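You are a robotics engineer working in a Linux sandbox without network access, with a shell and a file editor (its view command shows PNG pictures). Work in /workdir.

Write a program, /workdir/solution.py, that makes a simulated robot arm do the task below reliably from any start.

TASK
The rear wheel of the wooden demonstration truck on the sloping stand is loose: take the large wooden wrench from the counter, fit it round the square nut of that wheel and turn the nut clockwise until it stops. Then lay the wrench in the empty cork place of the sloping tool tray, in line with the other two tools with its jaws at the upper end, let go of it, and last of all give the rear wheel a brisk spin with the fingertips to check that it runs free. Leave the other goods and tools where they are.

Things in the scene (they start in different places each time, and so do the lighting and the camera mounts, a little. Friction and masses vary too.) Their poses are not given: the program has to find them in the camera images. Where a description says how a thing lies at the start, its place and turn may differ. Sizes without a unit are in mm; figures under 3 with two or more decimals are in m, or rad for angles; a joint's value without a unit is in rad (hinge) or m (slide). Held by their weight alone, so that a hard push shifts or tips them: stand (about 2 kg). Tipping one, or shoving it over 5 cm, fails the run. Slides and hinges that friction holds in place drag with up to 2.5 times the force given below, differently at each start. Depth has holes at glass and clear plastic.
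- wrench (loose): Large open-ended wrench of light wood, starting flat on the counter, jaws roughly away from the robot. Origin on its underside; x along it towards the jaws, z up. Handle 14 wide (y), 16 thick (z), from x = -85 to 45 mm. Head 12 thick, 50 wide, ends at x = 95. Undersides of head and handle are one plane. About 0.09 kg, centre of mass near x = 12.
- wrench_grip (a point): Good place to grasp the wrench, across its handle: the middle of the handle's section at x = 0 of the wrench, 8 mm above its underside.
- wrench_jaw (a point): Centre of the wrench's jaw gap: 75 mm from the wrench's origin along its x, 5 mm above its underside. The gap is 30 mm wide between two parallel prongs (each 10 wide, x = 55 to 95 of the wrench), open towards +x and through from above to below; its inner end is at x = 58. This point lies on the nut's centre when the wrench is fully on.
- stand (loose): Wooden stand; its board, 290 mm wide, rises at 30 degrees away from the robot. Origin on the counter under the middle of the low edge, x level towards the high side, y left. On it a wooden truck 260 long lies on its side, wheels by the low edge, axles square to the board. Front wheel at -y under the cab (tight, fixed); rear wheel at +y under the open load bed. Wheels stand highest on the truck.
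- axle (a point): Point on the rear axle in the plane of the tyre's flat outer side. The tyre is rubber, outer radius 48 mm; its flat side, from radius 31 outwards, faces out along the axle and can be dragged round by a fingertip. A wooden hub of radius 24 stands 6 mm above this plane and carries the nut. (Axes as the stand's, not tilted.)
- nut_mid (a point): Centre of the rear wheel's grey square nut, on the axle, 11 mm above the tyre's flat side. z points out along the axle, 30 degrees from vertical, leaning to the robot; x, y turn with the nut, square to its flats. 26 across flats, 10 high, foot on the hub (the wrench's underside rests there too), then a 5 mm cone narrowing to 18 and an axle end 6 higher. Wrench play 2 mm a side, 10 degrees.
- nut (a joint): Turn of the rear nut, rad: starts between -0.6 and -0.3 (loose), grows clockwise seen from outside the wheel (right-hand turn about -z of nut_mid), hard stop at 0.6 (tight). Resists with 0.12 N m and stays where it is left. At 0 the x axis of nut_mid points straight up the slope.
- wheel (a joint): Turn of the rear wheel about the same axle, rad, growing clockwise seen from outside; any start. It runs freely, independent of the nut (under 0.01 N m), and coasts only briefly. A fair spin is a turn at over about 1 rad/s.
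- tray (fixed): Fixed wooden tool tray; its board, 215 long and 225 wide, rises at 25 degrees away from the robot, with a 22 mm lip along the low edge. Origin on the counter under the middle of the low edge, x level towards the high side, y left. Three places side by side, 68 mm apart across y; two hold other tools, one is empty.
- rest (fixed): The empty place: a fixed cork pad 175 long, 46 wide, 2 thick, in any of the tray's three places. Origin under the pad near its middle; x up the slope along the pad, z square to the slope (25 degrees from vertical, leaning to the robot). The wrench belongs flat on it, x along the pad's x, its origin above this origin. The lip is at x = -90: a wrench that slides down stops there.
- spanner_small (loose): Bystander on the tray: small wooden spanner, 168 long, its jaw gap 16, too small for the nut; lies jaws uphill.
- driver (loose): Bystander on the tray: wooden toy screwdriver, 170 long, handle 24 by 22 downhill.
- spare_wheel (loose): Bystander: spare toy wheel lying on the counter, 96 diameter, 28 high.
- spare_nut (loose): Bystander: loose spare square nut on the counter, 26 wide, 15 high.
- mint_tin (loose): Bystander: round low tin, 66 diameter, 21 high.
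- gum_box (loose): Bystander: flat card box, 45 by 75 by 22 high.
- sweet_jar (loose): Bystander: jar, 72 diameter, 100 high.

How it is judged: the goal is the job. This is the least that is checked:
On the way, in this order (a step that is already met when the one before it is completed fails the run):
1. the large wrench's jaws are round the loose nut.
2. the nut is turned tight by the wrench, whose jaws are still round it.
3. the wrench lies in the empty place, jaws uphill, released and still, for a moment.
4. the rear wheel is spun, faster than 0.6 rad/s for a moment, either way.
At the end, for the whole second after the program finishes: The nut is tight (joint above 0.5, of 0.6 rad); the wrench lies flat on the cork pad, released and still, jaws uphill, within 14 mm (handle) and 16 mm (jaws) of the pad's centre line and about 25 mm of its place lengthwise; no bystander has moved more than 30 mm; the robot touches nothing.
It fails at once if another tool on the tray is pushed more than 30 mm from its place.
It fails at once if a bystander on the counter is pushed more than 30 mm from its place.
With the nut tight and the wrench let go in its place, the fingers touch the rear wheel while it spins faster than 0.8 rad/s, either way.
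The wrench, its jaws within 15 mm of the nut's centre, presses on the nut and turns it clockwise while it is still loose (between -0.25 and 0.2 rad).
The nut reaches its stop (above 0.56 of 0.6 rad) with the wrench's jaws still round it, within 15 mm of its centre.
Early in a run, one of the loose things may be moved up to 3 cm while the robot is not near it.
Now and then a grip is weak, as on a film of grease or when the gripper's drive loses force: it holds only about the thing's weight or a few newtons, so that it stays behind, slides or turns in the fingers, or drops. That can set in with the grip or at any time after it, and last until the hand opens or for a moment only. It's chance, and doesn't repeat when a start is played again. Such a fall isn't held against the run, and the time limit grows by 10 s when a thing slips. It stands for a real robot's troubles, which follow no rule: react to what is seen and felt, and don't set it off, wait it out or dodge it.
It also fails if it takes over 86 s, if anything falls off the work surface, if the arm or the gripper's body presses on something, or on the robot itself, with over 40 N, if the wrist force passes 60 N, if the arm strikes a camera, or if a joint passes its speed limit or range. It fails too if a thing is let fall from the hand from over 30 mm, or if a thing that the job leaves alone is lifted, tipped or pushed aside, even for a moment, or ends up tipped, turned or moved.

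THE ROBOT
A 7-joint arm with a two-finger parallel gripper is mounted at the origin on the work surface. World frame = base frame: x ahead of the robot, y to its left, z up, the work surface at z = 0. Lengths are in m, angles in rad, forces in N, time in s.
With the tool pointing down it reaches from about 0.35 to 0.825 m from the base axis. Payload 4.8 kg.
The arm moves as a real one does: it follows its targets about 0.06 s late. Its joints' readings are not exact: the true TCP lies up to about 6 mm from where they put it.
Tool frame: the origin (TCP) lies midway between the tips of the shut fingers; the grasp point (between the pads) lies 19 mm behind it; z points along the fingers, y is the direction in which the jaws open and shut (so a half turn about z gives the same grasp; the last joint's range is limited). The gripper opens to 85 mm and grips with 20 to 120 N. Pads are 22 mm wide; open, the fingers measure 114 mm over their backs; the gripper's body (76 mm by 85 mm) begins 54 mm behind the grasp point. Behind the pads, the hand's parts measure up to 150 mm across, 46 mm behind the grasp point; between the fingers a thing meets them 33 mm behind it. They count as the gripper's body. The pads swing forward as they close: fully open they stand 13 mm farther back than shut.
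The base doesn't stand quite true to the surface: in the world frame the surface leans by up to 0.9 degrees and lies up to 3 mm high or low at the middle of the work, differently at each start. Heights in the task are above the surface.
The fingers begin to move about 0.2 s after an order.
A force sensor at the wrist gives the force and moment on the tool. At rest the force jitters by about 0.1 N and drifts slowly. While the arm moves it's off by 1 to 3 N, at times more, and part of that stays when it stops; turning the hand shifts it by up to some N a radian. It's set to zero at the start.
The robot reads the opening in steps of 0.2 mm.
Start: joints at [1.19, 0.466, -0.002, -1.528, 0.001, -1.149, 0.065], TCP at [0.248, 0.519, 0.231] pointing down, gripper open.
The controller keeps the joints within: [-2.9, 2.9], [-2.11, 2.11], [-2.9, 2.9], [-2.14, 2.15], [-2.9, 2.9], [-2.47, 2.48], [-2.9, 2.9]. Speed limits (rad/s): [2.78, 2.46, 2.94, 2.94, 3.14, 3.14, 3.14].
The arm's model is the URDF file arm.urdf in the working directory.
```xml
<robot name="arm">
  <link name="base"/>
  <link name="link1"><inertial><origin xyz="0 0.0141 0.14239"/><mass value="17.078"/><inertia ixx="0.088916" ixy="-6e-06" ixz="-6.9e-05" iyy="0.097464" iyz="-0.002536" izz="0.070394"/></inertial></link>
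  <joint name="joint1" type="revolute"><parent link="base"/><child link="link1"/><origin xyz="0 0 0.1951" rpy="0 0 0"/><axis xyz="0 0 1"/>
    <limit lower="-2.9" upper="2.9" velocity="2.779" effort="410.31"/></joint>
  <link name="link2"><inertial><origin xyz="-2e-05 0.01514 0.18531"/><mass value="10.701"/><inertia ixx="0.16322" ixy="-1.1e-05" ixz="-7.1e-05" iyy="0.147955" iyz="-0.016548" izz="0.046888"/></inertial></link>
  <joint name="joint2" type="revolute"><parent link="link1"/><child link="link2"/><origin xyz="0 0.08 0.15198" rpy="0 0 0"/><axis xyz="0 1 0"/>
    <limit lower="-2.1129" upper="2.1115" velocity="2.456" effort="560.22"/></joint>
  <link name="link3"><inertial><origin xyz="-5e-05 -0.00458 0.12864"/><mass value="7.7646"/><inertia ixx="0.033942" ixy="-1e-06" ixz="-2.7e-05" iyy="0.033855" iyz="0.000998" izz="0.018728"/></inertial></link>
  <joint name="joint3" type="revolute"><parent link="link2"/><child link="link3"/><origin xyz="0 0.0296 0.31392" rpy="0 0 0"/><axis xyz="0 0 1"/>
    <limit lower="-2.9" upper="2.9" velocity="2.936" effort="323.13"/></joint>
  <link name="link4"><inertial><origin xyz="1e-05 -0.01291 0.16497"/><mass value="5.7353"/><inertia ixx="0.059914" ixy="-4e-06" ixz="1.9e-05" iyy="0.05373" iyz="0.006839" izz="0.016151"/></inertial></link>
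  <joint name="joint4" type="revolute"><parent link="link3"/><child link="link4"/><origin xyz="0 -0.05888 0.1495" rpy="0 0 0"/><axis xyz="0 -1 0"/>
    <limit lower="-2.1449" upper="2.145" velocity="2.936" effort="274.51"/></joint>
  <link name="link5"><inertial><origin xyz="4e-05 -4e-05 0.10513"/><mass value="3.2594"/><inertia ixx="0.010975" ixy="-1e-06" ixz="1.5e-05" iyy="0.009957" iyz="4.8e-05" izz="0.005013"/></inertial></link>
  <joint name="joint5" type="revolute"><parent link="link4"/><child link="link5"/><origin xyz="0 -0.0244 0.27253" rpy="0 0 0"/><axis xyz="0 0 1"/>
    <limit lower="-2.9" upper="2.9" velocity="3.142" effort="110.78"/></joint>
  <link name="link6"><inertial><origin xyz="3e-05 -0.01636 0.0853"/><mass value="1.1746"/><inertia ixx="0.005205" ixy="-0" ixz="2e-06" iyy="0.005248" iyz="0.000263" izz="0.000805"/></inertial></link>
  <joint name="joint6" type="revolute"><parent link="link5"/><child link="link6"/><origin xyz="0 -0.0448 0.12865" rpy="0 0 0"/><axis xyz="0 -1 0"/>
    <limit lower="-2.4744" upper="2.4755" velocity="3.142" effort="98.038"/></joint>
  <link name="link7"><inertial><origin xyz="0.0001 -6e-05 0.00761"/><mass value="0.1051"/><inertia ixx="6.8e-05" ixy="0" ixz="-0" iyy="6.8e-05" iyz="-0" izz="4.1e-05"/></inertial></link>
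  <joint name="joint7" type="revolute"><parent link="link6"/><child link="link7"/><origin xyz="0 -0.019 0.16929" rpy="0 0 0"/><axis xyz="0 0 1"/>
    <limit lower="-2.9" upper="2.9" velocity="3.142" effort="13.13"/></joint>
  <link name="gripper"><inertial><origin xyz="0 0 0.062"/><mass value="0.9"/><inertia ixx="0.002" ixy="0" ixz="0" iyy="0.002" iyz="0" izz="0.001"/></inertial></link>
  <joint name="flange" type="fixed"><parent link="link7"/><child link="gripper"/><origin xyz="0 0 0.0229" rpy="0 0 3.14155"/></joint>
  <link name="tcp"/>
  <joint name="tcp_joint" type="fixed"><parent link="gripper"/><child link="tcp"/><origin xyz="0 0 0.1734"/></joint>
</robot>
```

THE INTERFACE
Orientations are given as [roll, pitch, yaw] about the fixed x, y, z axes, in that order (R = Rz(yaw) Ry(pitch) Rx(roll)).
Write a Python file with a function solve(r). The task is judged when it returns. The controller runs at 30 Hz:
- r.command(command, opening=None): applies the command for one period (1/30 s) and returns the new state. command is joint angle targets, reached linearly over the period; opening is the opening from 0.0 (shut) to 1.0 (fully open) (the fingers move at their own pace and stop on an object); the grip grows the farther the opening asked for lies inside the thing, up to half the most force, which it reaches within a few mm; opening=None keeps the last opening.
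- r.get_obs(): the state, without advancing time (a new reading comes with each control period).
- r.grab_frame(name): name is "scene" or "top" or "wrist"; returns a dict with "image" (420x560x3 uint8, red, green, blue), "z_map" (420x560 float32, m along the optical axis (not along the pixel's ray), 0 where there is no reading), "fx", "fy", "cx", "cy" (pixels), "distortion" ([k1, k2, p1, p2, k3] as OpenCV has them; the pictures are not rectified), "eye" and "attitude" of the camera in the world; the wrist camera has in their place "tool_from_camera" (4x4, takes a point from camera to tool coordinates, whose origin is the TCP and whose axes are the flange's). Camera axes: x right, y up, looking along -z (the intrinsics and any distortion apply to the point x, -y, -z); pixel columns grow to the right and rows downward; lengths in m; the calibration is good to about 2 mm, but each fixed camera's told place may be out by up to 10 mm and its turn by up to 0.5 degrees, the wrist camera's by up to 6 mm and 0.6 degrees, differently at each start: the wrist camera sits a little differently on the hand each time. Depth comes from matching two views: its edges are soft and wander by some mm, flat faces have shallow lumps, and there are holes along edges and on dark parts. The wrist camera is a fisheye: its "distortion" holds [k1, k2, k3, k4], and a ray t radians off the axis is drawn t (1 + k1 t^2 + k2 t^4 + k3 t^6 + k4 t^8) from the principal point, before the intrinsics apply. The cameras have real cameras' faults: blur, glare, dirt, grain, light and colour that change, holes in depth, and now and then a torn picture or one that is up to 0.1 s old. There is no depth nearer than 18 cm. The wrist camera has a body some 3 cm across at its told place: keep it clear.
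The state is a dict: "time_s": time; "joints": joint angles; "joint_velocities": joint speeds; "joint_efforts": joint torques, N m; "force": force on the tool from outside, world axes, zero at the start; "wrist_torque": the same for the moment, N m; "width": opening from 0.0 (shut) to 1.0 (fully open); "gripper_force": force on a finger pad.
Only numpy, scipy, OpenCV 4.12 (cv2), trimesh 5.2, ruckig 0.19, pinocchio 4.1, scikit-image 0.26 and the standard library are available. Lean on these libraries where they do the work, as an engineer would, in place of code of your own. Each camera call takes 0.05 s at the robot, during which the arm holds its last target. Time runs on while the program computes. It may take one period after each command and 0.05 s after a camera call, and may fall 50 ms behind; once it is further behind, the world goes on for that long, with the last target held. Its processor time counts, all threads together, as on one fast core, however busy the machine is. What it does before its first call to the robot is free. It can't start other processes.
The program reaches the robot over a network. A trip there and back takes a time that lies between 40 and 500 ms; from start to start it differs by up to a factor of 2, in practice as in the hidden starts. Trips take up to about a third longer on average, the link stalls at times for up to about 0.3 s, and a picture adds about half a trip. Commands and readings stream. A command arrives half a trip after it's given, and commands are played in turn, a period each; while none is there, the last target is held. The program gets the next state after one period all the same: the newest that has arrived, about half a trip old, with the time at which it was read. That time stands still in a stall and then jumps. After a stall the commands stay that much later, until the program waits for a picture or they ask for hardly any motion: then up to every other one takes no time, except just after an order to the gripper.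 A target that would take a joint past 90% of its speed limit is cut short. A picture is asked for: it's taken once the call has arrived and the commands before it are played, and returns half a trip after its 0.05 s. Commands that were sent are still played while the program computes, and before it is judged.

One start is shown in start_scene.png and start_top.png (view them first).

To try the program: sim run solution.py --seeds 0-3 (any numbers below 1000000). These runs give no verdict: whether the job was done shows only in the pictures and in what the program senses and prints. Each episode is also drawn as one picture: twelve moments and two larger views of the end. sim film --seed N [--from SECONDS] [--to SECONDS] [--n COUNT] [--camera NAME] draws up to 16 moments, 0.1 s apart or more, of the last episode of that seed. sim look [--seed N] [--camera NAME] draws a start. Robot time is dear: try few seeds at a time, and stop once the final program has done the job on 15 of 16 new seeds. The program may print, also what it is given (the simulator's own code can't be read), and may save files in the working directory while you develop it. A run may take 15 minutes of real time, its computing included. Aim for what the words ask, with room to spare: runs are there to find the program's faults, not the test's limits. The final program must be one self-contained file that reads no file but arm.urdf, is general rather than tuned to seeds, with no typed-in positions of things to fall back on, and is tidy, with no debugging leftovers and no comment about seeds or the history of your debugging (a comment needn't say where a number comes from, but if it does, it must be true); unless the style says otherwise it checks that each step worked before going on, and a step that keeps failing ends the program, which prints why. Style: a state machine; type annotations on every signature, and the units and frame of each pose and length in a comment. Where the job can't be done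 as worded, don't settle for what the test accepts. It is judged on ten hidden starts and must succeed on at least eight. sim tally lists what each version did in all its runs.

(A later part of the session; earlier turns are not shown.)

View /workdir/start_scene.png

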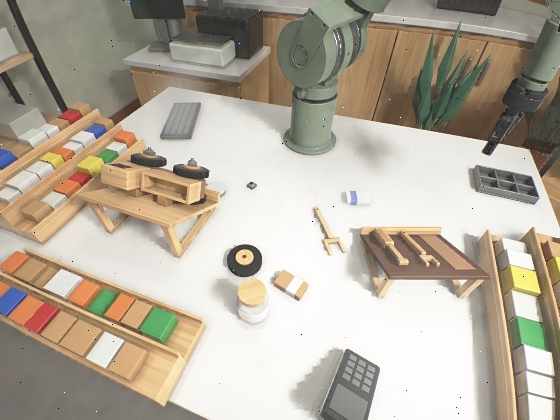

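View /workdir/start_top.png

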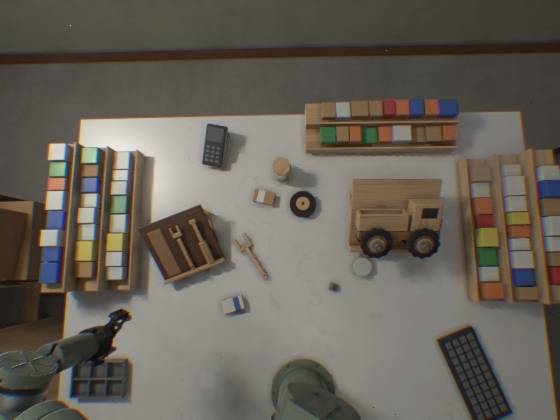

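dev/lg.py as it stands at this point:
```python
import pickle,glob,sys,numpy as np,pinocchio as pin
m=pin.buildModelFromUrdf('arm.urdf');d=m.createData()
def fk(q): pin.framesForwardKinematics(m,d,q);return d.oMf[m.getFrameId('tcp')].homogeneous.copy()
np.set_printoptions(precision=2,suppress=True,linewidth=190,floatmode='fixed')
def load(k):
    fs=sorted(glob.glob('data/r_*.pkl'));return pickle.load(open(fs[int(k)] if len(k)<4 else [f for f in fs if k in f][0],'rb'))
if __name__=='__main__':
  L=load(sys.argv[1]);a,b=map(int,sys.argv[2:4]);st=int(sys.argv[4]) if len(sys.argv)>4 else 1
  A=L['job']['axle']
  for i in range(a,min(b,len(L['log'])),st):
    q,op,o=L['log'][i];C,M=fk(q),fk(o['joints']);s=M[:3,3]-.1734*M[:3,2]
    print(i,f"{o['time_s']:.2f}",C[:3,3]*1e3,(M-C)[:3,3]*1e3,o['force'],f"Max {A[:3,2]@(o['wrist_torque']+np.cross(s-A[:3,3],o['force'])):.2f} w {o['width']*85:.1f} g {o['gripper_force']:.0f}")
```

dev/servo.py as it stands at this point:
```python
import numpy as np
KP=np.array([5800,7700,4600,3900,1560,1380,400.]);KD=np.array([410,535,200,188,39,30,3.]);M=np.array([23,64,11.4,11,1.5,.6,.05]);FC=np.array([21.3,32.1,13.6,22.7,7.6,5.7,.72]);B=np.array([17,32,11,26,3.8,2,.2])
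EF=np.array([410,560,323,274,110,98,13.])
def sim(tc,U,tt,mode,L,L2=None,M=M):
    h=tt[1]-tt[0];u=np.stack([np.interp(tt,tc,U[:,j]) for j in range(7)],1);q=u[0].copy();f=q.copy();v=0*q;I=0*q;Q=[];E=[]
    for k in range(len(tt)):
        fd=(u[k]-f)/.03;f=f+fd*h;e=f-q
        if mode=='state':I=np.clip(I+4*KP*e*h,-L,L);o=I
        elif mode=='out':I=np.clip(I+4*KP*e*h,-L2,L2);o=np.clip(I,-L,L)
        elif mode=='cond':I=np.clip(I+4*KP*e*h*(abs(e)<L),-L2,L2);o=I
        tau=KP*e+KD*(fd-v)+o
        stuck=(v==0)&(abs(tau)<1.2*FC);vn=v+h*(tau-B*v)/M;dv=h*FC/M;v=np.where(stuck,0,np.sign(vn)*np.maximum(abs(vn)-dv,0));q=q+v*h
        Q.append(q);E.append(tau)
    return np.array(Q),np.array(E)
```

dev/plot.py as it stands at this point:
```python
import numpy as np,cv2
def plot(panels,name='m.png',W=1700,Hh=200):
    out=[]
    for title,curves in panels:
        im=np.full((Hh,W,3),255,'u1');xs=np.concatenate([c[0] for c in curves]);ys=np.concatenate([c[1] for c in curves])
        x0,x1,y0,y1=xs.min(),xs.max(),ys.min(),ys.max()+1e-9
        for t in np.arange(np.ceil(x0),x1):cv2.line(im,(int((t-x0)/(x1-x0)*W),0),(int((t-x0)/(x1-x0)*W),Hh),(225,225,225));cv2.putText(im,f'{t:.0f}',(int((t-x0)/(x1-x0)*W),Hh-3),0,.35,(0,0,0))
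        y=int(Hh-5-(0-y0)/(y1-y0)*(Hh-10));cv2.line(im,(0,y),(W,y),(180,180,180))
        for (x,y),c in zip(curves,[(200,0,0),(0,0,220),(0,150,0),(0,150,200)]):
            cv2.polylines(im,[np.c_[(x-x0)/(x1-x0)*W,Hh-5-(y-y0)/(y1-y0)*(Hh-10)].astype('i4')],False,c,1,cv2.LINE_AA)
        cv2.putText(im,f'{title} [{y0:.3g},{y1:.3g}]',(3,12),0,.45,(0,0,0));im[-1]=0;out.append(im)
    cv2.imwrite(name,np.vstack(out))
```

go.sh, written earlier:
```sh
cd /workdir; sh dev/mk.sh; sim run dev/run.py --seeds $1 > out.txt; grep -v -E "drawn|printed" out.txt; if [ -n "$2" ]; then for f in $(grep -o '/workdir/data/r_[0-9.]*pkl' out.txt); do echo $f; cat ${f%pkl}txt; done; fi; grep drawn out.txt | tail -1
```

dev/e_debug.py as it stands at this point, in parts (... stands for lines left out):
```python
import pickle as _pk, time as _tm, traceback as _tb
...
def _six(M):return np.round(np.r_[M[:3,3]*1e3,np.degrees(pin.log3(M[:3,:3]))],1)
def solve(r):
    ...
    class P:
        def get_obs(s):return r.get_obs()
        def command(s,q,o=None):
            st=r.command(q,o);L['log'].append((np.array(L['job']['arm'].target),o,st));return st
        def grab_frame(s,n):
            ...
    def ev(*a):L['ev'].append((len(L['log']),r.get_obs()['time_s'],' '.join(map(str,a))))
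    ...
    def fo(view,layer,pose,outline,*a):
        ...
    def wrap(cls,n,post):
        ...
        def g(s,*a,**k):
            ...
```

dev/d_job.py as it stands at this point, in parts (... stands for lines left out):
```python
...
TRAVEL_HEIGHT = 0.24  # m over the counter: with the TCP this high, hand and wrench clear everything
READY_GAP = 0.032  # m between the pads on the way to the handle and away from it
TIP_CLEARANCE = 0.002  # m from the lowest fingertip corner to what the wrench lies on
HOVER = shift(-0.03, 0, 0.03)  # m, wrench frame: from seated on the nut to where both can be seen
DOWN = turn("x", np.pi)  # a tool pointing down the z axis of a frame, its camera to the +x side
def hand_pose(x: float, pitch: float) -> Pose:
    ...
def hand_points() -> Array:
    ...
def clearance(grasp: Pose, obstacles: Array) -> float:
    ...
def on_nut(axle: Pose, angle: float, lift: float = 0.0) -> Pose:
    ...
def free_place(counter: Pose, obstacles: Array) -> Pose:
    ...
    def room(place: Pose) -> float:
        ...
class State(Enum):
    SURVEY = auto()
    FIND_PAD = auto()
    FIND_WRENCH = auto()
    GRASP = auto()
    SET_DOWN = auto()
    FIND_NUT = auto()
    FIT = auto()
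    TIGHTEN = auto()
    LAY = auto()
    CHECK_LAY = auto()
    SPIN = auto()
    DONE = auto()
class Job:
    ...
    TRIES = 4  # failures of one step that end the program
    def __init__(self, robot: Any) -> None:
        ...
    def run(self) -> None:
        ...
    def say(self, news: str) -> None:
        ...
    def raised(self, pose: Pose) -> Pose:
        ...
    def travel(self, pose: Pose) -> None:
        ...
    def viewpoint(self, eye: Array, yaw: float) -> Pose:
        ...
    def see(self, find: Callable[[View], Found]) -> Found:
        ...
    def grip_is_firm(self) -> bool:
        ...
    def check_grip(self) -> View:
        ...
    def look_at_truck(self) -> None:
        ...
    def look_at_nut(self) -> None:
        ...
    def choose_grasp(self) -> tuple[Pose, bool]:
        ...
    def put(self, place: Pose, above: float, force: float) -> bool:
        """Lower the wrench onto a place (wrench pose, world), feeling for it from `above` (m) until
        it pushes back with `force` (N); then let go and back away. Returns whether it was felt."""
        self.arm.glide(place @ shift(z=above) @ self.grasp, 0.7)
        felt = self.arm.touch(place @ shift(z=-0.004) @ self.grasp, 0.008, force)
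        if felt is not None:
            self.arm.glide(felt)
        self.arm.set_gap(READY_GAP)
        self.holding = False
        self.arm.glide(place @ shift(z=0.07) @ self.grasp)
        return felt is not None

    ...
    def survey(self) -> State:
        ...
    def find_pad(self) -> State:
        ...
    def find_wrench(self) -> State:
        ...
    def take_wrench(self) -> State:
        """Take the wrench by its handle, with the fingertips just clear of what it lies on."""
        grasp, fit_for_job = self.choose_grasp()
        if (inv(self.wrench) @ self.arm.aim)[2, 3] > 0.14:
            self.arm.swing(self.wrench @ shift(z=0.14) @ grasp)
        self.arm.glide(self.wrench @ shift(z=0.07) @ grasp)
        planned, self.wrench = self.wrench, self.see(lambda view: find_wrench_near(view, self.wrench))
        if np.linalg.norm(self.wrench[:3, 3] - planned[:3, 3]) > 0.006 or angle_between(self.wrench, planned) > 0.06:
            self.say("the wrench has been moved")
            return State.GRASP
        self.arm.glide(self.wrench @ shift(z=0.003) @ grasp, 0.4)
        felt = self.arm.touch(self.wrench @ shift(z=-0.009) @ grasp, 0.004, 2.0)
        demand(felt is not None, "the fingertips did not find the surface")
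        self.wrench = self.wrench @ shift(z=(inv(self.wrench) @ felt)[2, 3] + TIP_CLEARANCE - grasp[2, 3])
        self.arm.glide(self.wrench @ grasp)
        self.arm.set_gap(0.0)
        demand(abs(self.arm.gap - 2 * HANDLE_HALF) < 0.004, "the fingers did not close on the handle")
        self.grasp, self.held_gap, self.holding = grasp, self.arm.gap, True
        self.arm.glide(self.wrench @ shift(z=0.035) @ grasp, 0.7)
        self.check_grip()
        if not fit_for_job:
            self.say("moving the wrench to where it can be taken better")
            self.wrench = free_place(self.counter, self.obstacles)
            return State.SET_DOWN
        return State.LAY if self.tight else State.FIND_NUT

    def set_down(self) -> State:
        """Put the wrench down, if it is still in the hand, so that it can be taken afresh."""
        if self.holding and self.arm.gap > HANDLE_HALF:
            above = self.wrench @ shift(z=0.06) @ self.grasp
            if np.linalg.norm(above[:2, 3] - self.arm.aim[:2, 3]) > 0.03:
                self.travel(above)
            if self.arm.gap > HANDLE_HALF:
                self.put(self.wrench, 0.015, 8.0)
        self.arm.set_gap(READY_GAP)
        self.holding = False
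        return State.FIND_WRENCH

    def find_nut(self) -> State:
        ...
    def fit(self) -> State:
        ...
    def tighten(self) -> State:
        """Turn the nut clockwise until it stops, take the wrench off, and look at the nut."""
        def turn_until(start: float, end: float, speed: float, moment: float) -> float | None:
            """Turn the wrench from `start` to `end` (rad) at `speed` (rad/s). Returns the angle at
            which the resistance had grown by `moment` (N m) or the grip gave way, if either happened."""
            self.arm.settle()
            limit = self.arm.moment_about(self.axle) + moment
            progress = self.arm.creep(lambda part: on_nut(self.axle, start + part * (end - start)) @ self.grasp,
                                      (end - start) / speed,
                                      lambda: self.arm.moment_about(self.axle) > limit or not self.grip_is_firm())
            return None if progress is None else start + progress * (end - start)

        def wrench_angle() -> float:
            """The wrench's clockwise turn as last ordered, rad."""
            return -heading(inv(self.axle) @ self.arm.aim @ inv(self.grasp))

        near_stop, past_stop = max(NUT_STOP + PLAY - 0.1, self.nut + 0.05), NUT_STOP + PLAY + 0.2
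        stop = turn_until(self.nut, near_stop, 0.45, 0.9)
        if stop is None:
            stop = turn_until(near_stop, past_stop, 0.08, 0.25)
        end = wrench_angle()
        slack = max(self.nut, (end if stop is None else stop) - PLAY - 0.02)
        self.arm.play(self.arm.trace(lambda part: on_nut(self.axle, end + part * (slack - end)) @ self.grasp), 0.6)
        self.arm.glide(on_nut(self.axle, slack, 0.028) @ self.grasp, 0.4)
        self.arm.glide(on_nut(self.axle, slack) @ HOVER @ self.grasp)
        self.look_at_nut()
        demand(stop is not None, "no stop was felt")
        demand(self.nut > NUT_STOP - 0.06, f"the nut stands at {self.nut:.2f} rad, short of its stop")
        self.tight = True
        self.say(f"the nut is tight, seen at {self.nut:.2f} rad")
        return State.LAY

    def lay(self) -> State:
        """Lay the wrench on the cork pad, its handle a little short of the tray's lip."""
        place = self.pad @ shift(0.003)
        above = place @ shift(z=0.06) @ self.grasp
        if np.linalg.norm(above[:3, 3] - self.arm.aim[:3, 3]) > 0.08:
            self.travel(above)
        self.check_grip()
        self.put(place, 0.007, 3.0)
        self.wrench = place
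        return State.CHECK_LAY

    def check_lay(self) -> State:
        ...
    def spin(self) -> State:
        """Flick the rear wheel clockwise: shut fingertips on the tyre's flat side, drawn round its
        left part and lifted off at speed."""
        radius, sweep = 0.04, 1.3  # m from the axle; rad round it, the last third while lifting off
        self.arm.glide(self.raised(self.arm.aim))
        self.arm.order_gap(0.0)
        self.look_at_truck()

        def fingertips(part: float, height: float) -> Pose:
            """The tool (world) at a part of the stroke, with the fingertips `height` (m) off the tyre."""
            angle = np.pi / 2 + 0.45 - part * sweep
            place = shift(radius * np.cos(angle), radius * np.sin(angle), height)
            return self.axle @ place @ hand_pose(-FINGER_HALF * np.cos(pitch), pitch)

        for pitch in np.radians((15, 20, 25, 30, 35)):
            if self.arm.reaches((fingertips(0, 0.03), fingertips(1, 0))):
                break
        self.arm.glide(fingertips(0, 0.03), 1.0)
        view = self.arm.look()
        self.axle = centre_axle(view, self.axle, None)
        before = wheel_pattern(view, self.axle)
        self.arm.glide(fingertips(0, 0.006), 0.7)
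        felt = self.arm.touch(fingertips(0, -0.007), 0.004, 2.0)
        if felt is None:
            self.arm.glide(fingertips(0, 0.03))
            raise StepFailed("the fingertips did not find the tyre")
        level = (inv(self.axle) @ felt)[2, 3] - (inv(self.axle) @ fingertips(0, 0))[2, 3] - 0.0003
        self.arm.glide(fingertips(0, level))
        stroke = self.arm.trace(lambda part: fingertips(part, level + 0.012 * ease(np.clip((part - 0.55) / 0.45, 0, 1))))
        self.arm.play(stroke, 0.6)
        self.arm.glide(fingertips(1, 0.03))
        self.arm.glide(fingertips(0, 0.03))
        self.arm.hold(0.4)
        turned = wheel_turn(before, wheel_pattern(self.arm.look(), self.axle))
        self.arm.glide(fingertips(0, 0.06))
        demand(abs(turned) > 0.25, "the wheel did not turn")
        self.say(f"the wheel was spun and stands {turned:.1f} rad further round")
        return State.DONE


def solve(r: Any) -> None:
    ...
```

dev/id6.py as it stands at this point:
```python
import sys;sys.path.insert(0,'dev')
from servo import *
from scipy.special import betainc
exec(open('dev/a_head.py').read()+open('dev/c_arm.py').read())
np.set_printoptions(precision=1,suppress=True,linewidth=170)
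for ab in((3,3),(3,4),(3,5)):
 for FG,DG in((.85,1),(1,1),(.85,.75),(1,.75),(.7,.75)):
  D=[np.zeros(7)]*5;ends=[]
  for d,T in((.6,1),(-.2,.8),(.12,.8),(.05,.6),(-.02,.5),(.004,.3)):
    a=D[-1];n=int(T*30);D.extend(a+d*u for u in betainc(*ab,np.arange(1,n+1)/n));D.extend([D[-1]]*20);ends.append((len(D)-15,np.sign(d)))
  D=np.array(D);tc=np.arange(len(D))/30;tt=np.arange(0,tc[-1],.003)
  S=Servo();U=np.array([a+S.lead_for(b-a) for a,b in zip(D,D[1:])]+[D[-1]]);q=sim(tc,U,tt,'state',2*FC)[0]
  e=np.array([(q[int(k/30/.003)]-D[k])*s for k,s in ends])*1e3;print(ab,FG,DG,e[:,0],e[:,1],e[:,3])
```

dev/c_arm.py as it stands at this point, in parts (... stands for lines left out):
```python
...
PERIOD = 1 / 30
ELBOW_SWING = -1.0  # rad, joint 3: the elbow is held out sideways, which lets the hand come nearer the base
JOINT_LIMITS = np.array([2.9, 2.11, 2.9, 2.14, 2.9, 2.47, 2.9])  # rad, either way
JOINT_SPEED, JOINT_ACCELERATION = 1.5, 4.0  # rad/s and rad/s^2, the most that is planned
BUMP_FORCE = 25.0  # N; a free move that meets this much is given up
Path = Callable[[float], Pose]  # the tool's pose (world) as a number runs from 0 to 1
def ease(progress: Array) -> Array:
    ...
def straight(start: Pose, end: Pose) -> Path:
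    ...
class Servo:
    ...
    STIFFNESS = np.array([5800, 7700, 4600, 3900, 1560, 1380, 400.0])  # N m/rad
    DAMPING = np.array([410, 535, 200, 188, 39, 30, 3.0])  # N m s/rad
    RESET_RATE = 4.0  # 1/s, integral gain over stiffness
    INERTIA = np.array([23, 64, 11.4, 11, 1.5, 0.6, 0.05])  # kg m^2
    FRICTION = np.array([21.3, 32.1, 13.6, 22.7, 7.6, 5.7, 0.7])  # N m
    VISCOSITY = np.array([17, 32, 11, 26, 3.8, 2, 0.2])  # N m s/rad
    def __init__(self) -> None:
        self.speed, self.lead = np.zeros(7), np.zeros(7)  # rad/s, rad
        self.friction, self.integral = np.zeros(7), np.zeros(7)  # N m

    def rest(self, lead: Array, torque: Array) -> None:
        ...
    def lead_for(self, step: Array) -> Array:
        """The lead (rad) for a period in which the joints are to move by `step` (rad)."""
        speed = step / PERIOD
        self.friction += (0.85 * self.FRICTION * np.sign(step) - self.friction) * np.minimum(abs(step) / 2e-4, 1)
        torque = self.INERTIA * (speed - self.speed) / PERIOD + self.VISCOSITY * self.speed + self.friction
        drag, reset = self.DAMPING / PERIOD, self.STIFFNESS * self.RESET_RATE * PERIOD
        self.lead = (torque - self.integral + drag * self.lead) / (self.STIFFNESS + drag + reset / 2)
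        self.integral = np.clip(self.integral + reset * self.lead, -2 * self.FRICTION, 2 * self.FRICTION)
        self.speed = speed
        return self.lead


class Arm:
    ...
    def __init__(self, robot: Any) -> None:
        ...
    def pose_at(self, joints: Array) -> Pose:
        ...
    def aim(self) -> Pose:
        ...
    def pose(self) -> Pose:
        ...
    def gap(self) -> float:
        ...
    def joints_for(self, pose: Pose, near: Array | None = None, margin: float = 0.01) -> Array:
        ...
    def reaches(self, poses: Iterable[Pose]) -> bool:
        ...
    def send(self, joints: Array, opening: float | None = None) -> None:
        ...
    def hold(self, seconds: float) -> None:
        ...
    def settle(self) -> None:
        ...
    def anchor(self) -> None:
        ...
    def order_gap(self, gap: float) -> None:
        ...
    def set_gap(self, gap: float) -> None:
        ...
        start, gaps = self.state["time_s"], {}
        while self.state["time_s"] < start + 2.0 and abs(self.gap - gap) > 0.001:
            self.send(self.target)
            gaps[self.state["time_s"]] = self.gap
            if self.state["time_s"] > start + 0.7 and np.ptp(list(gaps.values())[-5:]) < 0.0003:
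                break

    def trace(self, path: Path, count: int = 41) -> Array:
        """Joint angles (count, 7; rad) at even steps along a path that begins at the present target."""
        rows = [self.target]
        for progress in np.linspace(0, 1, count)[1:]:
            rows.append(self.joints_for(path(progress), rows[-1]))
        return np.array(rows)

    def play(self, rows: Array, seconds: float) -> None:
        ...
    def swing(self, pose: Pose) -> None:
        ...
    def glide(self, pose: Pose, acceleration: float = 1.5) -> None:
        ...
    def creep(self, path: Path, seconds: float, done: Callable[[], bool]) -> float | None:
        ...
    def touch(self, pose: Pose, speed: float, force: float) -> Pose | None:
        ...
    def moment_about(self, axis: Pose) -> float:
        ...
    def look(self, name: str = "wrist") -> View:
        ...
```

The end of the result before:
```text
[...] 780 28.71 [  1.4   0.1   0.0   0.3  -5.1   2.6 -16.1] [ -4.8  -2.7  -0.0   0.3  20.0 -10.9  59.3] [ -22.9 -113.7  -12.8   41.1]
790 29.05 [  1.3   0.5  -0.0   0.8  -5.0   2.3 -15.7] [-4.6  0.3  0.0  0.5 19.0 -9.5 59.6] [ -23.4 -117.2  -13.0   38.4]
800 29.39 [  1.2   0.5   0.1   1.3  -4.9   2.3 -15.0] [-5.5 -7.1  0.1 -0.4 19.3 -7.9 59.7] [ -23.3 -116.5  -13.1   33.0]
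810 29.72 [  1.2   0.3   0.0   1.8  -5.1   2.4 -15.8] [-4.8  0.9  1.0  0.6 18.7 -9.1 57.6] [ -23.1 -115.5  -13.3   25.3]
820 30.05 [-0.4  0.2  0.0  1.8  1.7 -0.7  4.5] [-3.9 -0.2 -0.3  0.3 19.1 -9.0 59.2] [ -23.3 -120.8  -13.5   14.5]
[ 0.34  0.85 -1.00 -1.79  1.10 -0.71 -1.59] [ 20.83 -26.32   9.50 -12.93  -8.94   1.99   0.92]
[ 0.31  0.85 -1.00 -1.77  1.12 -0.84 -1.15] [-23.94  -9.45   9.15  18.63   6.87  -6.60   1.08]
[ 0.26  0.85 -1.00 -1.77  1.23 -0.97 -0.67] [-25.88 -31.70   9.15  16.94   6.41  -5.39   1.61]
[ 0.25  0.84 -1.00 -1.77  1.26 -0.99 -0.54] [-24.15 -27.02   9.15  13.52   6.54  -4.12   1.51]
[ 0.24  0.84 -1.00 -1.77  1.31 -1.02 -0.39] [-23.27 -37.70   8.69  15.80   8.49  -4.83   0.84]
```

```bash
cd /workdir; python3 - <<'E'
s=open('dev/e_debug.py').read()
s=s.replace("st=r.command(q,o);","st=dict(r.command(q,o),order=np.array(q));")
open('dev/e_debug.py','w').write(s)
s=open('dev/d_job.py').read()
s=s.replace("felt = self.arm.touch(place @ shift(z=-0.004) @ self.grasp, 0.008, force)","felt = self.arm.touch(place @ shift(z=-0.004) @ self.grasp, 0.003, force)").replace("self.put(place, 0.007, 3.0)","self.put(place, 0.003, 2.0)")
s=s.replace("shift(z=-0.009) @ grasp, 0.004, 2.0)","shift(z=-0.009) @ grasp, 0.003, 2.0)").replace("self.wrench @ shift(z=0.003) @ grasp, 0.4","self.wrench @ shift(z=0.002) @ grasp, 0.4")
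s=s.replace("fingertips(0, -0.007), 0.004, 2.0","fingertips(0, -0.007), 0.003, 2.0").replace("fingertips(0, 0.006), 0.7","fingertips(0, 0.004), 0.4")
open('dev/d_job.py','w').write(s)
E
sh dev/go.sh 3 v
cat > dev/id7.py <<'E'
import sys;sys.path.insert(0,'dev')
from lg import *
from servo import *
from plot import plot
from scipy.signal import lfilter
L=load(sys.argv[1]);a,b=map(int,sys.argv[2:4]);log=L['log'][a:b]
t=np.array([o['time_s'] for _,_,o in log]);g=lambda k:np.array([o[k] for _,_,o in log]);U,Q,V,E,F=map(g,('order','joints','joint_velocities','joint_efforts','force'))
G=np.array([pin.computeGeneralizedGravity(m,d,q).copy() for q in Q]);k=np.arange(len(t));tt=np.arange(t[0],t[-1],.002);S=lambda x:np.interp(t,tt,x)
def est(dl):
    tc=np.median(t-k/30)+k/30+dl;o=[]
    for j in range(7):
        al=np.exp(-.002/.03);u=lfilter([1-al],[1,-al],np.interp(tt,tc,U[:,j]-U[0,j]))+U[0,j];e=S(u)-Q[:,j]
        o.append((E[:,j]-G[:,j]-KP[j]*e-KD[j]*(S(np.gradient(u))/.002-V[:,j]),e))
    return np.array(o)
dl=min(np.arange(.05,.5,.004),key=lambda dl:np.sum(np.std(np.diff(est(dl)[:,0],axis=1),axis=1)/FC));print(dl);o=est(dl);P=[('F',[(t,np.linalg.norm(F,axis=1))])]
for j in(0,1,3,4,5):P+=[(f'I{j} blue, Kp*e red, free integral green',[(t,o[j,0]),(t,o[j,1]*KP[j]),(t,np.clip(o[j,0][0]+np.cumsum(o[j,1]*KP[j]*4*np.gradient(t)),-3*FC[j],3*FC[j]))])]
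plot(P,Hh=240)
E
```

```text
seed 3: ran (48.88 s, 0.64 s of it while the program computed)
  peaks (forces smoothed over 0.04 s; joint_speed as a share of its limit): {'wrist_N': 15.65, 'joint_speed': 0.51}
      6.0 s  the wrench has been moved
     31.3 s  the nut is tight, seen at 0.61 rad
     38.8 s  the wrench lies -8 mm along and 1 mm across from its place
     47.5 s  the wheel was spun and stands -2.8 rad further round
     47.5 s  done: the nut is tight, the wrench is in its place and the wheel runs free
    /workdir/data/r_1799218539.512.pkl
1 run
/workdir/data/r_1799218539.512.pkl
0 0.0 >> survey
10 0.9 >> find_pad
56 2.6 >> find_wrench
96 4.2 >> take_wrench
96 4.2 choose_grasp (([ 8. ,  0. ,  4.8, -0. , 15. ,  0. ]), True, 59, ([569.7,  79.5,  -1.4,   0. ,  -0.9,  31.1]), ([ 0.3,  1. , -4.1]))
144 6.0 say the wrench has been moved
144 6.0 >> take_wrench
144 6.0 choose_grasp (([ 8. ,  0. ,  4.8, -0. , 15. ,  0. ]), True, 63, ([549.9,  80. ,  -1.7,   0. ,  -0.9,  31.3]), ([ 0.3,  1. , -4.1]))
240 9.3 creep 0.2725
240 9.3 touch ('short by', (7.1))
295 11.4 check_grip (([ 8.1,  0.3,  5.2,  0. , 14.4, -0.3]), 12.2, 58.9)
295 11.4 >> find_nut
370 14.1 look_at_truck [553.7 -96.3 148.9   0.7 -30.8   1.4]
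376 14.5 check_grip (([ 8.5,  0.2,  5.4, -0. , 14.3, -0.3]), 12.2, 58.9)
376 14.5 >> fit
457 17.4 check_grip (([ 8.2,  0.2,  5.5, -0. , 14.6, -0.3]), 12.2, 58.9)
457 17.4 look_at_nut (([553.9, -96.6, 149. ,   0.7, -30.8,   1.4]), -0.49)
554 20.7 creep 0.86
554 20.7 touch ('short by', (2.7))
560 20.9 >> tighten
668 24.4 creep None
810 29.2 creep 0.7975
867 31.3 check_grip (([ 8.7,  0.2,  5.8, -0. , 14.5, -0.3]), 12.2, 59.7)
867 31.3 look_at_nut (([558.2, -99.8, 151.1,   0.7, -30.8,   1.4]), 0.613)
867 31.3 say the nut is tight, seen at 0.61 rad
867 31.3 >> lay
950 34.2 check_grip (([ 8.4, -0. ,  5.7, -0. , 14.6, -0.5]), 12.2, 59.7)
1028 36.8 creep 0.665
1028 36.8 touch ('short by', (2.1))
1067 38.1 >> check_lay
1080 38.8 say the wrench lies -8 mm along and 1 mm across from its place
1080 38.8 >> spin
1141 41.1 look_at_truck [558.5 -99.6 148.3   0.3 -30.8  -0.2]
1245 44.7 creep 0.305
1245 44.7 touch ('short by', (7.4))
1323 47.5 say the wheel was spun and stands -2.8 rad further round
1323 47.5 say done: the nut is tight, the wrench is in its place and the wheel runs free
seed 3 drawn, picture: /workdir/pics/film_13_3.png
```

```bash
cd /workdir; python3 dev/id7.py -1 480 840;  python3 dev/lg.py -1 1235 1290 2
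```

View /workdir/m.png

```text
0.10200000000000005
1235 44.42 [533.75 -64.14 137.80] [-0.10 -0.20  0.53] [ 0.08 -0.11 -0.12] Max 0.00 w 0.0 g 0
1237 44.50 [533.86 -64.13 137.63] [-0.20 -0.21  0.47] [-0.10 -0.03 -0.36] Max 0.00 w 0.0 g 0
1239 44.58 [533.98 -64.13 137.47] [-0.28 -0.19  0.42] [-0.03 -0.55 -0.25] Max 0.01 w 0.0 g 0
1241 44.63 [534.09 -64.12 137.30] [-0.64  0.08  0.30] [ 0.18 -0.09 -0.17] Max -0.00 w 0.0 g 0
1243 44.70 [534.20 -64.11 137.14] [-0.73  0.04  0.26] [-0.65 -0.94  1.28] Max 0.01 w 0.0 g 1
1245 44.77 [534.26 -64.10 137.07] [-0.82 -0.03  0.10] [-1.76 -1.03  3.83] Max 0.02 w 0.0 g 2
1247 44.84 [534.33 -64.00 137.27] [-0.46 -0.11 -0.12] [-5.51  1.18  7.04] Max -0.01 w -0.0 g 5
1249 44.90 [534.40 -63.89 137.46] [-0.16 -0.08 -0.22] [-4.30  0.63  5.51] Max 0.00 w -0.0 g 4
1251 44.98 [534.47 -63.85 137.52] [-0.14 -0.09 -0.23] [-4.62  0.42  5.77] Max 0.00 w -0.0 g 4
1253 45.03 [535.85 -63.13 138.34] [-1.52 -0.80 -1.06] [-4.56  0.52  5.88] Max 0.02 w -0.0 g 4
1255 45.11 [540.04 -61.43 140.85] [-5.70 -2.50 -3.57] [-5.05  0.47  5.43] Max 0.03 w -0.0 g 4
1257 45.16 [547.23 -60.04 145.14] [-12.15  -3.54  -7.51] [-4.61  1.03  4.67] Max 0.02 w -0.0 g 4
1259 45.23 [556.18 -60.81 150.48] [-17.66  -1.51 -11.38] [-3.23  0.71  2.78] Max -0.03 w -0.0 g 2
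1261 45.31 [563.34 -64.25 157.74] [-18.93   3.12 -15.51] [-3.35  2.40  3.68] Max -0.05 w -0.0 g 2
1263 45.37 [565.66 -68.88 167.79] [-14.64   7.73 -21.66] [-2.11  4.17  2.75] Max 0.01 w -0.0 g 2
1265 45.44 [567.96 -72.38 171.36] [ -7.54   9.59 -17.39] [ 1.14  0.64 -0.17] Max -0.01 w 0.0 g 0
1267 45.50 [568.95 -73.69 172.01] [ -4.36   7.77 -10.37] [-0.33  0.90  2.10] Max 0.03 w 0.0 g 0
1269 45.56 [568.85 -73.75 172.28] [-2.36  3.71 -5.65] [ 0.29 -1.33  1.30] Max -0.09 w 0.0 g 0
1271 45.64 [566.47 -73.77 176.28] [ 1.74  0.56 -7.17] [-0.09 -0.72  0.61] Max -0.04 w 0.0 g 0
1273 45.70 [562.34 -73.80 183.21] [  5.83   0.35 -13.48] [ 0.33 -0.17 -0.62] Max -0.01 w 0.0 g 0
1275 45.77 [559.95 -73.82 187.21] [  7.95   0.06 -12.54] [ 0.76 -0.77 -0.62] Max -0.04 w 0.0 g 0
1277 45.84 [559.67 -73.79 187.38] [ 5.52 -0.62 -5.83] [ 0.18 -0.69  0.66] Max -0.04 w 0.0 g 0
1279 45.90 [556.97 -73.14 185.77] [ 4.98 -1.86  0.00] [-1.13 -0.85  1.19] Max -0.05 w 0.0 g 0
1281 45.98 [549.77 -71.40 181.48] [10.31 -2.80  6.28] [-0.08 -0.33  0.11] Max -0.01 w 0.0 g 0
1283 46.03 [539.44 -68.91 175.33] [18.60 -3.81 12.35] [ 0.05 -0.21  0.49] Max -0.02 w 0.0 g 0
1285 46.10 [529.10 -66.42 169.18] [24.34 -5.57 16.24] [-0.89 -0.10 -0.76] Max 0.04 w 0.0 g 0
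1287 46.17 [521.90 -64.69 164.89] [23.43 -5.47 15.41] [ 0.97  1.54 -1.34] Max 0.08 w 0.0 g 0
1289 46.24 [519.20 -64.04 163.28] [14.77 -4.00  9.66] [-0.96  0.87  0.26] Max 0.07 w 0.0 g 0
```

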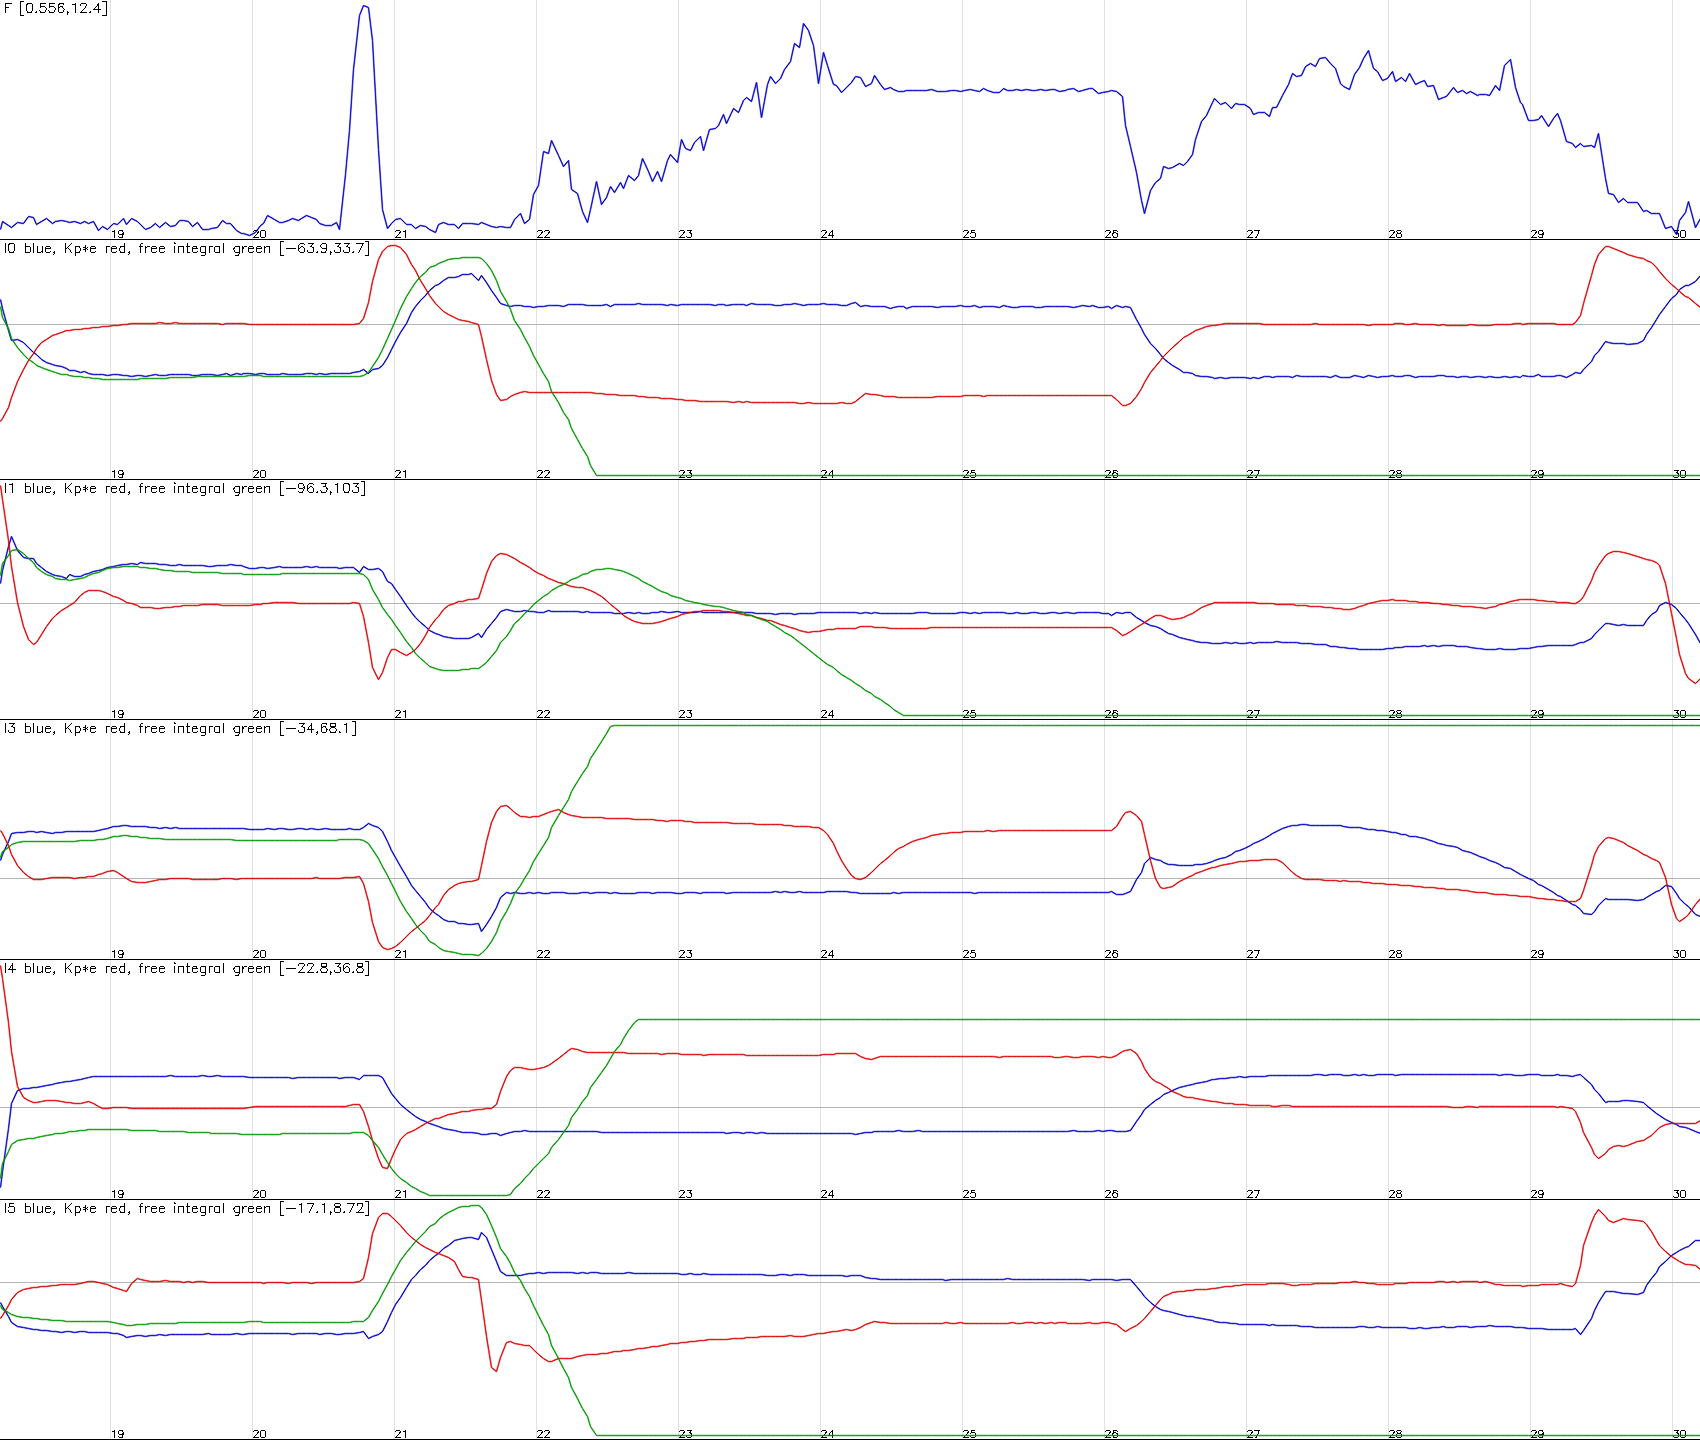

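```bash
cd /workdir; python3 - <<'E'
s=open('dev/c_arm.py').read()
s=s.replace('''        self.friction, self.integral = np.zeros(7), np.zeros(7)  # N m
''','''        self.friction, self.integral = np.zeros(7), np.zeros(7)  # N m
        self.pressing = False  # while the hand presses on something, the servos do not integrate
''')
s=s.replace("drag, reset = self.DAMPING / PERIOD, self.STIFFNESS * self.RESET_RATE * PERIOD","drag = self.DAMPING / PERIOD\n        reset = 0.0 if self.pressing else self.STIFFNESS * self.RESET_RATE * PERIOD")
s=s.replace("count: int = 41","count: int = 61")
open('dev/c_arm.py','w').write(s)
s=open('dev/d_job.py').read()
a=s.index("        def turn_until(");b=s.index("        self.arm.glide(on_nut(self.axle, slack, 0.028)")
s=s[:a]+'''        def angle_at(tool: Pose) -> float:
            """The wrench's clockwise turn (rad) at a tool pose (world)."""
            return -heading(inv(self.axle) @ tool @ inv(self.grasp))

        def stopped() -> bool:
            """Whether the resistance has risen above that of the running nut, or the grip gives way."""
            angle, moment = angle_at(self.arm.pose), self.arm.moment_about(self.axle)
            self.arm.servo.pressing = angle > self.nut + PLAY / 2
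            if angle < near_stop:
                running.append(moment)
            limit = running[0] + 0.9 if angle < near_stop else max(np.mean(running[-8:]), running[0] + 0.2) + 0.22
            return moment > limit or not self.grip_is_firm()

        # Slowly through the first of the play, briskly while the nut runs, slowly up to its stop.
        near_stop = NUT_STOP + PLAY - 0.03
        angles = np.linspace(self.nut, NUT_STOP + PLAY + 0.28, 200)
        speeds = np.clip(np.minimum(2.5 * (angles - self.nut), 0.14 + 2.5 * (near_stop - angles)), 0.14, 0.55)
        times = np.r_[0, np.cumsum(np.diff(angles) / speeds[1:])]
        self.arm.settle()
        running = [self.arm.moment_about(self.axle)]
        felt = self.arm.creep(lambda part: on_nut(self.axle, np.interp(part * times[-1], times, angles)) @ self.grasp,
                              times[-1], stopped)
        end, slack = angle_at(self.arm.aim), max(self.nut, angle_at(self.arm.pose) - PLAY - 0.09)
        self.arm.servo.pressing = False
        self.arm.play(self.arm.trace(lambda part: on_nut(self.axle, end + part * (slack - end)) @ self.grasp), 0.7)
'''+s[b:]
s=s.replace("demand(stop is not None,","demand(felt is not None,")
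s=s.replace("self.wrench @ shift(z=0.002) @ grasp, 0.4","self.wrench @ shift(z=0.004) @ grasp, 0.5").replace("fingertips(0, 0.004), 0.4","fingertips(0, 0.005), 0.4")
s=s.replace('''        """Lay the wrench on the cork pad, its handle a little short of the tray's lip."""
        place = self.pad @ shift(0.003)
        above = place @''','''        """Lay the wrench on the cork pad."""
        above = self.pad @''').replace("self.put(place, 0.003, 2.0)\n        self.wrench = place\n","self.put(self.pad, 0.004, 2.0)\n")
s=s.replace("self.put(self.wrench, 0.015, 8.0)","self.put(self.wrench, 0.008, 4.0)")
open('dev/d_job.py','w').write(s)
E
sh dev/go.sh 0-1 v; sh dev/go.sh 4-5 v
```

```text
seed 0: ran (59.65 s, 0.74 s of it while the program computed)
  peaks (forces smoothed over 0.04 s; joint_speed as a share of its limit): {'wrist_N': 20.89, 'joint_speed': 0.5}
     25.6 s  the nut is tight, seen at 0.58 rad
     33.3 s  the wrench lies -9 mm along and 1 mm across from its place
     42.0 s  SPIN failed: the wheel did not turn
     50.2 s  SPIN failed: the wheel did not turn
     58.2 s  the wheel was spun and stands -2.8 rad further round
     58.2 s  done: the nut is tight, the wrench is in its place and the wheel runs free
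    /workdir/data/r_1799218819.853.pkl
seed 1: ran (63.05 s, 1.19 s of it while the program computed)
  peaks (forces smoothed over 0.04 s; joint_speed as a share of its limit): {'wrist_N': 18.36, 'joint_speed': 0.61}
      6.9 s  the wrench has been moved
     12.6 s  moving the wrench to where it can be taken better
     45.1 s  the nut is tight, seen at 0.62 rad
     52.3 s  the wrench lies -9 mm along and -0 mm across from its place
     61.6 s  the wheel was spun and stands -2.1 rad further round
     61.6 s  done: the nut is tight, the wrench is in its place and the wheel runs free
    /workdir/data/r_1799218833.347.pkl
2 run
/workdir/data/r_1799218819.853.pkl
0 0.0 >> survey
11 1.0 >> find_pad
60 2.9 >> find_wrench
97 4.5 >> take_wrench
97 4.5 choose_grasp (([ 8. ,  0. ,  4.8, -0. , 15. ,  0. ]), True, 54, ([491.8, -11.1,   0.8,   0.7,  -0.2,  17.7]), ([-2.9,  3. , -4.8]))
223 8.9 creep 0.2275
223 8.9 touch ('short by', (9.6))
276 10.9 check_grip (([ 6.5, -0.3,  4.8, -0. , 15.5, -0.2]), 12.2, 58.6)
276 10.9 >> find_nut
333 13.0 look_at_truck [ 574.6 -227.2  150.2   -1.5  -29.9   -8.2]
339 13.4 check_grip (([ 6.4, -0.2,  4.6, -0. , 15.9, -0.3]), 12.2, 58.6)
339 13.4 >> fit
390 15.3 check_grip (([ 6.4, -0.6,  4.5, -0.1, 15.7,  0.2]), 12.2, 58.6)
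390 15.3 look_at_nut (([ 575.9, -227.5,  151. ,   -1.5,  -29.9,   -8.2]), -0.354)
475 18.2 creep 0.6325000000000001
475 18.2 touch ('short by', (6.9))
481 18.3 >> tighten
621 23.0 creep 0.715
690 25.6 check_grip (([ 6.3, -0.6,  4.6, -0.1, 15.3,  0.2]), 12.2, 59.1)
690 25.6 look_at_nut (([ 572.5, -226.4,  153.5,   -1.5,  -29.9,   -8.2]), 0.58)
690 25.6 say the nut is tight, seen at 0.58 rad
690 25.6 >> lay
774 28.8 check_grip (([ 7.3, -0.2,  5.2, -0. , 14.5, -0.5]), 12.2, 59.1)
837 30.9 creep 0.2975
837 30.9 touch ('short by', (5.3))
873 32.1 >> check_lay
902 33.3 say the wrench lies -9 mm along and 1 mm across from its place
902 33.3 >> spin
965 35.7 look_at_truck [ 572.3 -226.4  150.6   -1.5  -29.9   -8.1]
1062 39.1 creep 0.215
1062 39.1 touch ('short by', (9.1))
1140 42.0 say SPIN failed: the wheel did not turn
1140 42.0 >> spin
1183 43.7 look_at_truck [ 575.4 -228.2  150.7   -1.5  -29.9   -8.3]
1287 47.4 creep 0.2325
1287 47.4 touch ('short by', (9.0))
1364 50.2 say SPIN failed: the wheel did not turn
1364 50.2 >> spin
1409 52.0 look_at_truck [ 578.4 -230.1  150.5   -1.5  -29.9   -8.5]
1508 55.5 creep 0.215
1508 55.5 touch ('short by', (9.1))
1585 58.2 say the wheel was spun and stands -2.8 rad further round
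1585 58.2 say done: the nut is tight, the wrench is in its place and the wheel runs free
/workdir/data/r_1799218833.347.pkl
0 0.0 >> survey
11 1.0 >> find_pad
60 3.0 >> find_wrench
99 4.6 >> take_wrench
99 4.8 choose_grasp (([-65. ,   0. ,   4.3,  -0. , -12. ,  -0. ]), False, 14, ([522.9, 155.7,  -0.7,  -0.1,   0.7,  10.2]), ([-2.5, -3.1, -2.9]))
155 6.9 say the wrench has been moved
155 6.9 >> take_wrench
155 7.0 choose_grasp (([ 8.,  0.,  2., -0., -0.,  0.]), False, 13, ([516.1, 138.3,  -0.6,  -0.1,   0.7,  10.5]), ([-2.5, -3.1, -2.9]))
256 10.6 creep 0.17250000000000001
256 10.6 touch ('short by', (10.3))
309 12.6 check_grip (([ 8.2,  0.3,  2.8, -0. , -0.2, -0.1]), 12.2, 60.1)
309 12.6 say moving the wrench to where it can be taken better
309 12.6 >> set_down
475 18.2 creep 0.455
475 18.2 touch ('short by', (5.8))
514 19.4 >> find_wrench
569 21.7 >> take_wrench
569 21.7 choose_grasp (([ 8. ,  0. ,  7.5, -0. , 30. ,  0. ]), True, 49, ([410.8,  83. ,  -0. ,   0. ,   0.7,  11.3]), ([-2.5, -3.1, -2.9]))
706 26.5 creep 0.28750000000000003
706 26.5 touch ('short by', (9.1))
760 28.6 check_grip (([ 7.9, -0.4,  8.1, -0. , 29.2,  0. ]), 12.2, 61.1)
760 28.6 >> find_nut
839 31.5 look_at_truck [ 436.3 -124.1  151.8    2.1  -29.2    7.6]
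844 31.9 check_grip (([ 7.9, -0.4,  8.7, -0.1, 29.1, -0. ]), 12.2, 61.1)
844 31.9 >> fit
906 34.2 check_grip (([ 7.5, -0.1,  8.7, -0.1, 29.7, -0. ]), 12.2, 61.2)
906 34.2 look_at_nut (([ 436.9, -123.4,  152.2,    2.1,  -29.2,    7.6]), -0.396)
1000 37.4 creep 0.7525000000000001
1000 37.4 touch ('short by', (4.7))
1006 37.6 >> tighten
1160 42.7 creep 0.765
1225 45.1 check_grip (([ 7.7, -0.3,  9.2, -0.1, 29.7, -0.1]), 12.2, 61.1)
1225 45.1 look_at_nut (([ 434.1, -122. ,  152.7,    2.1,  -29.2,    7.6]), 0.619)
1225 45.1 say the nut is tight, seen at 0.62 rad
1225 45.1 >> lay
1309 48.1 check_grip (([ 7.3,  0.1,  8.9, -0.2, 30.7,  0.4]), 12.2, 61.1)
1383 50.6 creep 0.41500000000000004
1383 50.6 touch ('short by', (4.1))
1419 51.8 >> check_lay
1428 52.3 say the wrench lies -9 mm along and -0 mm across from its place
1428 52.3 >> spin
1500 55.0 look_at_truck [ 434.2 -123.   151.8    1.9  -29.2    7.1]
1603 58.6 creep 0.20500000000000002
1603 58.6 touch ('short by', (9.4))
1686 61.6 say the wheel was spun and stands -2.1 rad further round
1686 61.6 say done: the nut is tight, the wrench is in its place and the wheel runs free
seed 1 drawn, picture: /workdir/pics/film_15_1.png
seed 4: stopped at 11.11 s: the force at the wrist passed 60 N (11.11 s, 0.45 s of it while the program computed)
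  peaks (forces smoothed over 0.04 s; joint_speed as a share of its limit): {'wrist_N': 60.45, 'joint_speed': 0.5}
    /workdir/data/r_1799218878.831.pkl
seed 5: ran (46.09 s, 0.67 s of it while the program computed)
  peaks (forces smoothed over 0.04 s; joint_speed as a share of its limit): {'wrist_N': 15.29, 'joint_speed': 0.5}
     27.7 s  the nut is tight, seen at 0.58 rad
     35.0 s  the wrench lies -8 mm along and 0 mm across from its place
     44.7 s  the wheel was spun and stands -2.7 rad further round
     44.7 s  done: the nut is tight, the wrench is in its place and the wheel runs free
    /workdir/data/r_1799218974.092.pkl
2 run
/workdir/data/r_1799218878.831.pkl
0 0.0 >> survey
11 0.9 >> find_pad
58 2.8 >> find_wrench
102 4.8 >> take_wrench
102 4.8 choose_grasp (([ 8. ,  0. ,  4.8, -0. , 15. ,  0. ]), True, 43, ([588.2,   6. ,   5.4,  -0.3,   0.5,  -1.8]), ([0.7, 0.8, 2.8]))
266 10.4 creep 0.56
266 10.4 touch ('short by', (5.5))
/workdir/data/r_1799218974.092.pkl
0 0.0 >> survey
13 1.1 >> find_pad
59 2.9 >> find_wrench
96 4.6 >> take_wrench
96 4.6 choose_grasp (([ 8. ,  0. ,  4.8, -0. , 15. ,  0. ]), True, 31, ([515.1,  95.8,   1.2,   0.5,  -0.3,  12.4]), ([4.4, 2.3, 0.9]))
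249 9.8 creep 0.48
249 9.8 touch ('short by', (6.7))
302 11.8 check_grip (([ 8.8,  0.5,  4.8,  0. , 15.3, -0.2]), 12.2, 60.4)
302 11.8 >> find_nut
378 14.6 look_at_truck [ 513.5 -144.4  149.4   -0.5  -30.1   -3.9]
383 15.0 check_grip (([ 9.5,  0.6,  5.3,  0. , 14.5, -0.2]), 12.2, 60.5)
383 15.0 >> fit
450 17.4 check_grip (([ 8.1,  0.5,  5. , -0.1, 15.5,  0.1]), 12.2, 60.5)
450 17.4 look_at_nut (([ 513.6, -144. ,  149.5,   -0.5,  -30.1,   -3.9]), -0.303)
542 20.4 creep 0.765
542 20.4 touch ('short by', (4.5))
548 20.6 >> tighten
690 25.4 creep 0.7675000000000001
754 27.7 check_grip (([ 9.7,  0.4,  5.5, -0.1, 15.2,  0.3]), 12.2, 60.5)
754 27.7 look_at_nut (([ 512. , -143.4,  150.3,   -0.5,  -30.1,   -3.9]), 0.584)
754 27.7 say the nut is tight, seen at 0.58 rad
754 27.7 >> lay
838 30.7 check_grip (([ 8.6,  0.2,  5.3, -0. , 15.3, -0.2]), 12.2, 60.5)
913 33.2 creep 0.5025000000000001
913 33.2 touch ('short by', (3.6))
949 34.4 >> check_lay
960 35.0 say the wrench lies -8 mm along and 0 mm across from its place
960 35.0 >> spin
1033 37.8 look_at_truck [ 512.6 -144.   149.6   -0.8  -30.1   -5. ]
1147 41.8 creep 0.365
1147 41.8 touch ('short by', (7.3))
1227 44.7 say the wheel was spun and stands -2.7 rad further round
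1227 44.7 say done: the nut is tight, the wrench is in its place and the wheel runs free
seed 5 drawn, picture: /workdir/pics/film_17_5.png
```

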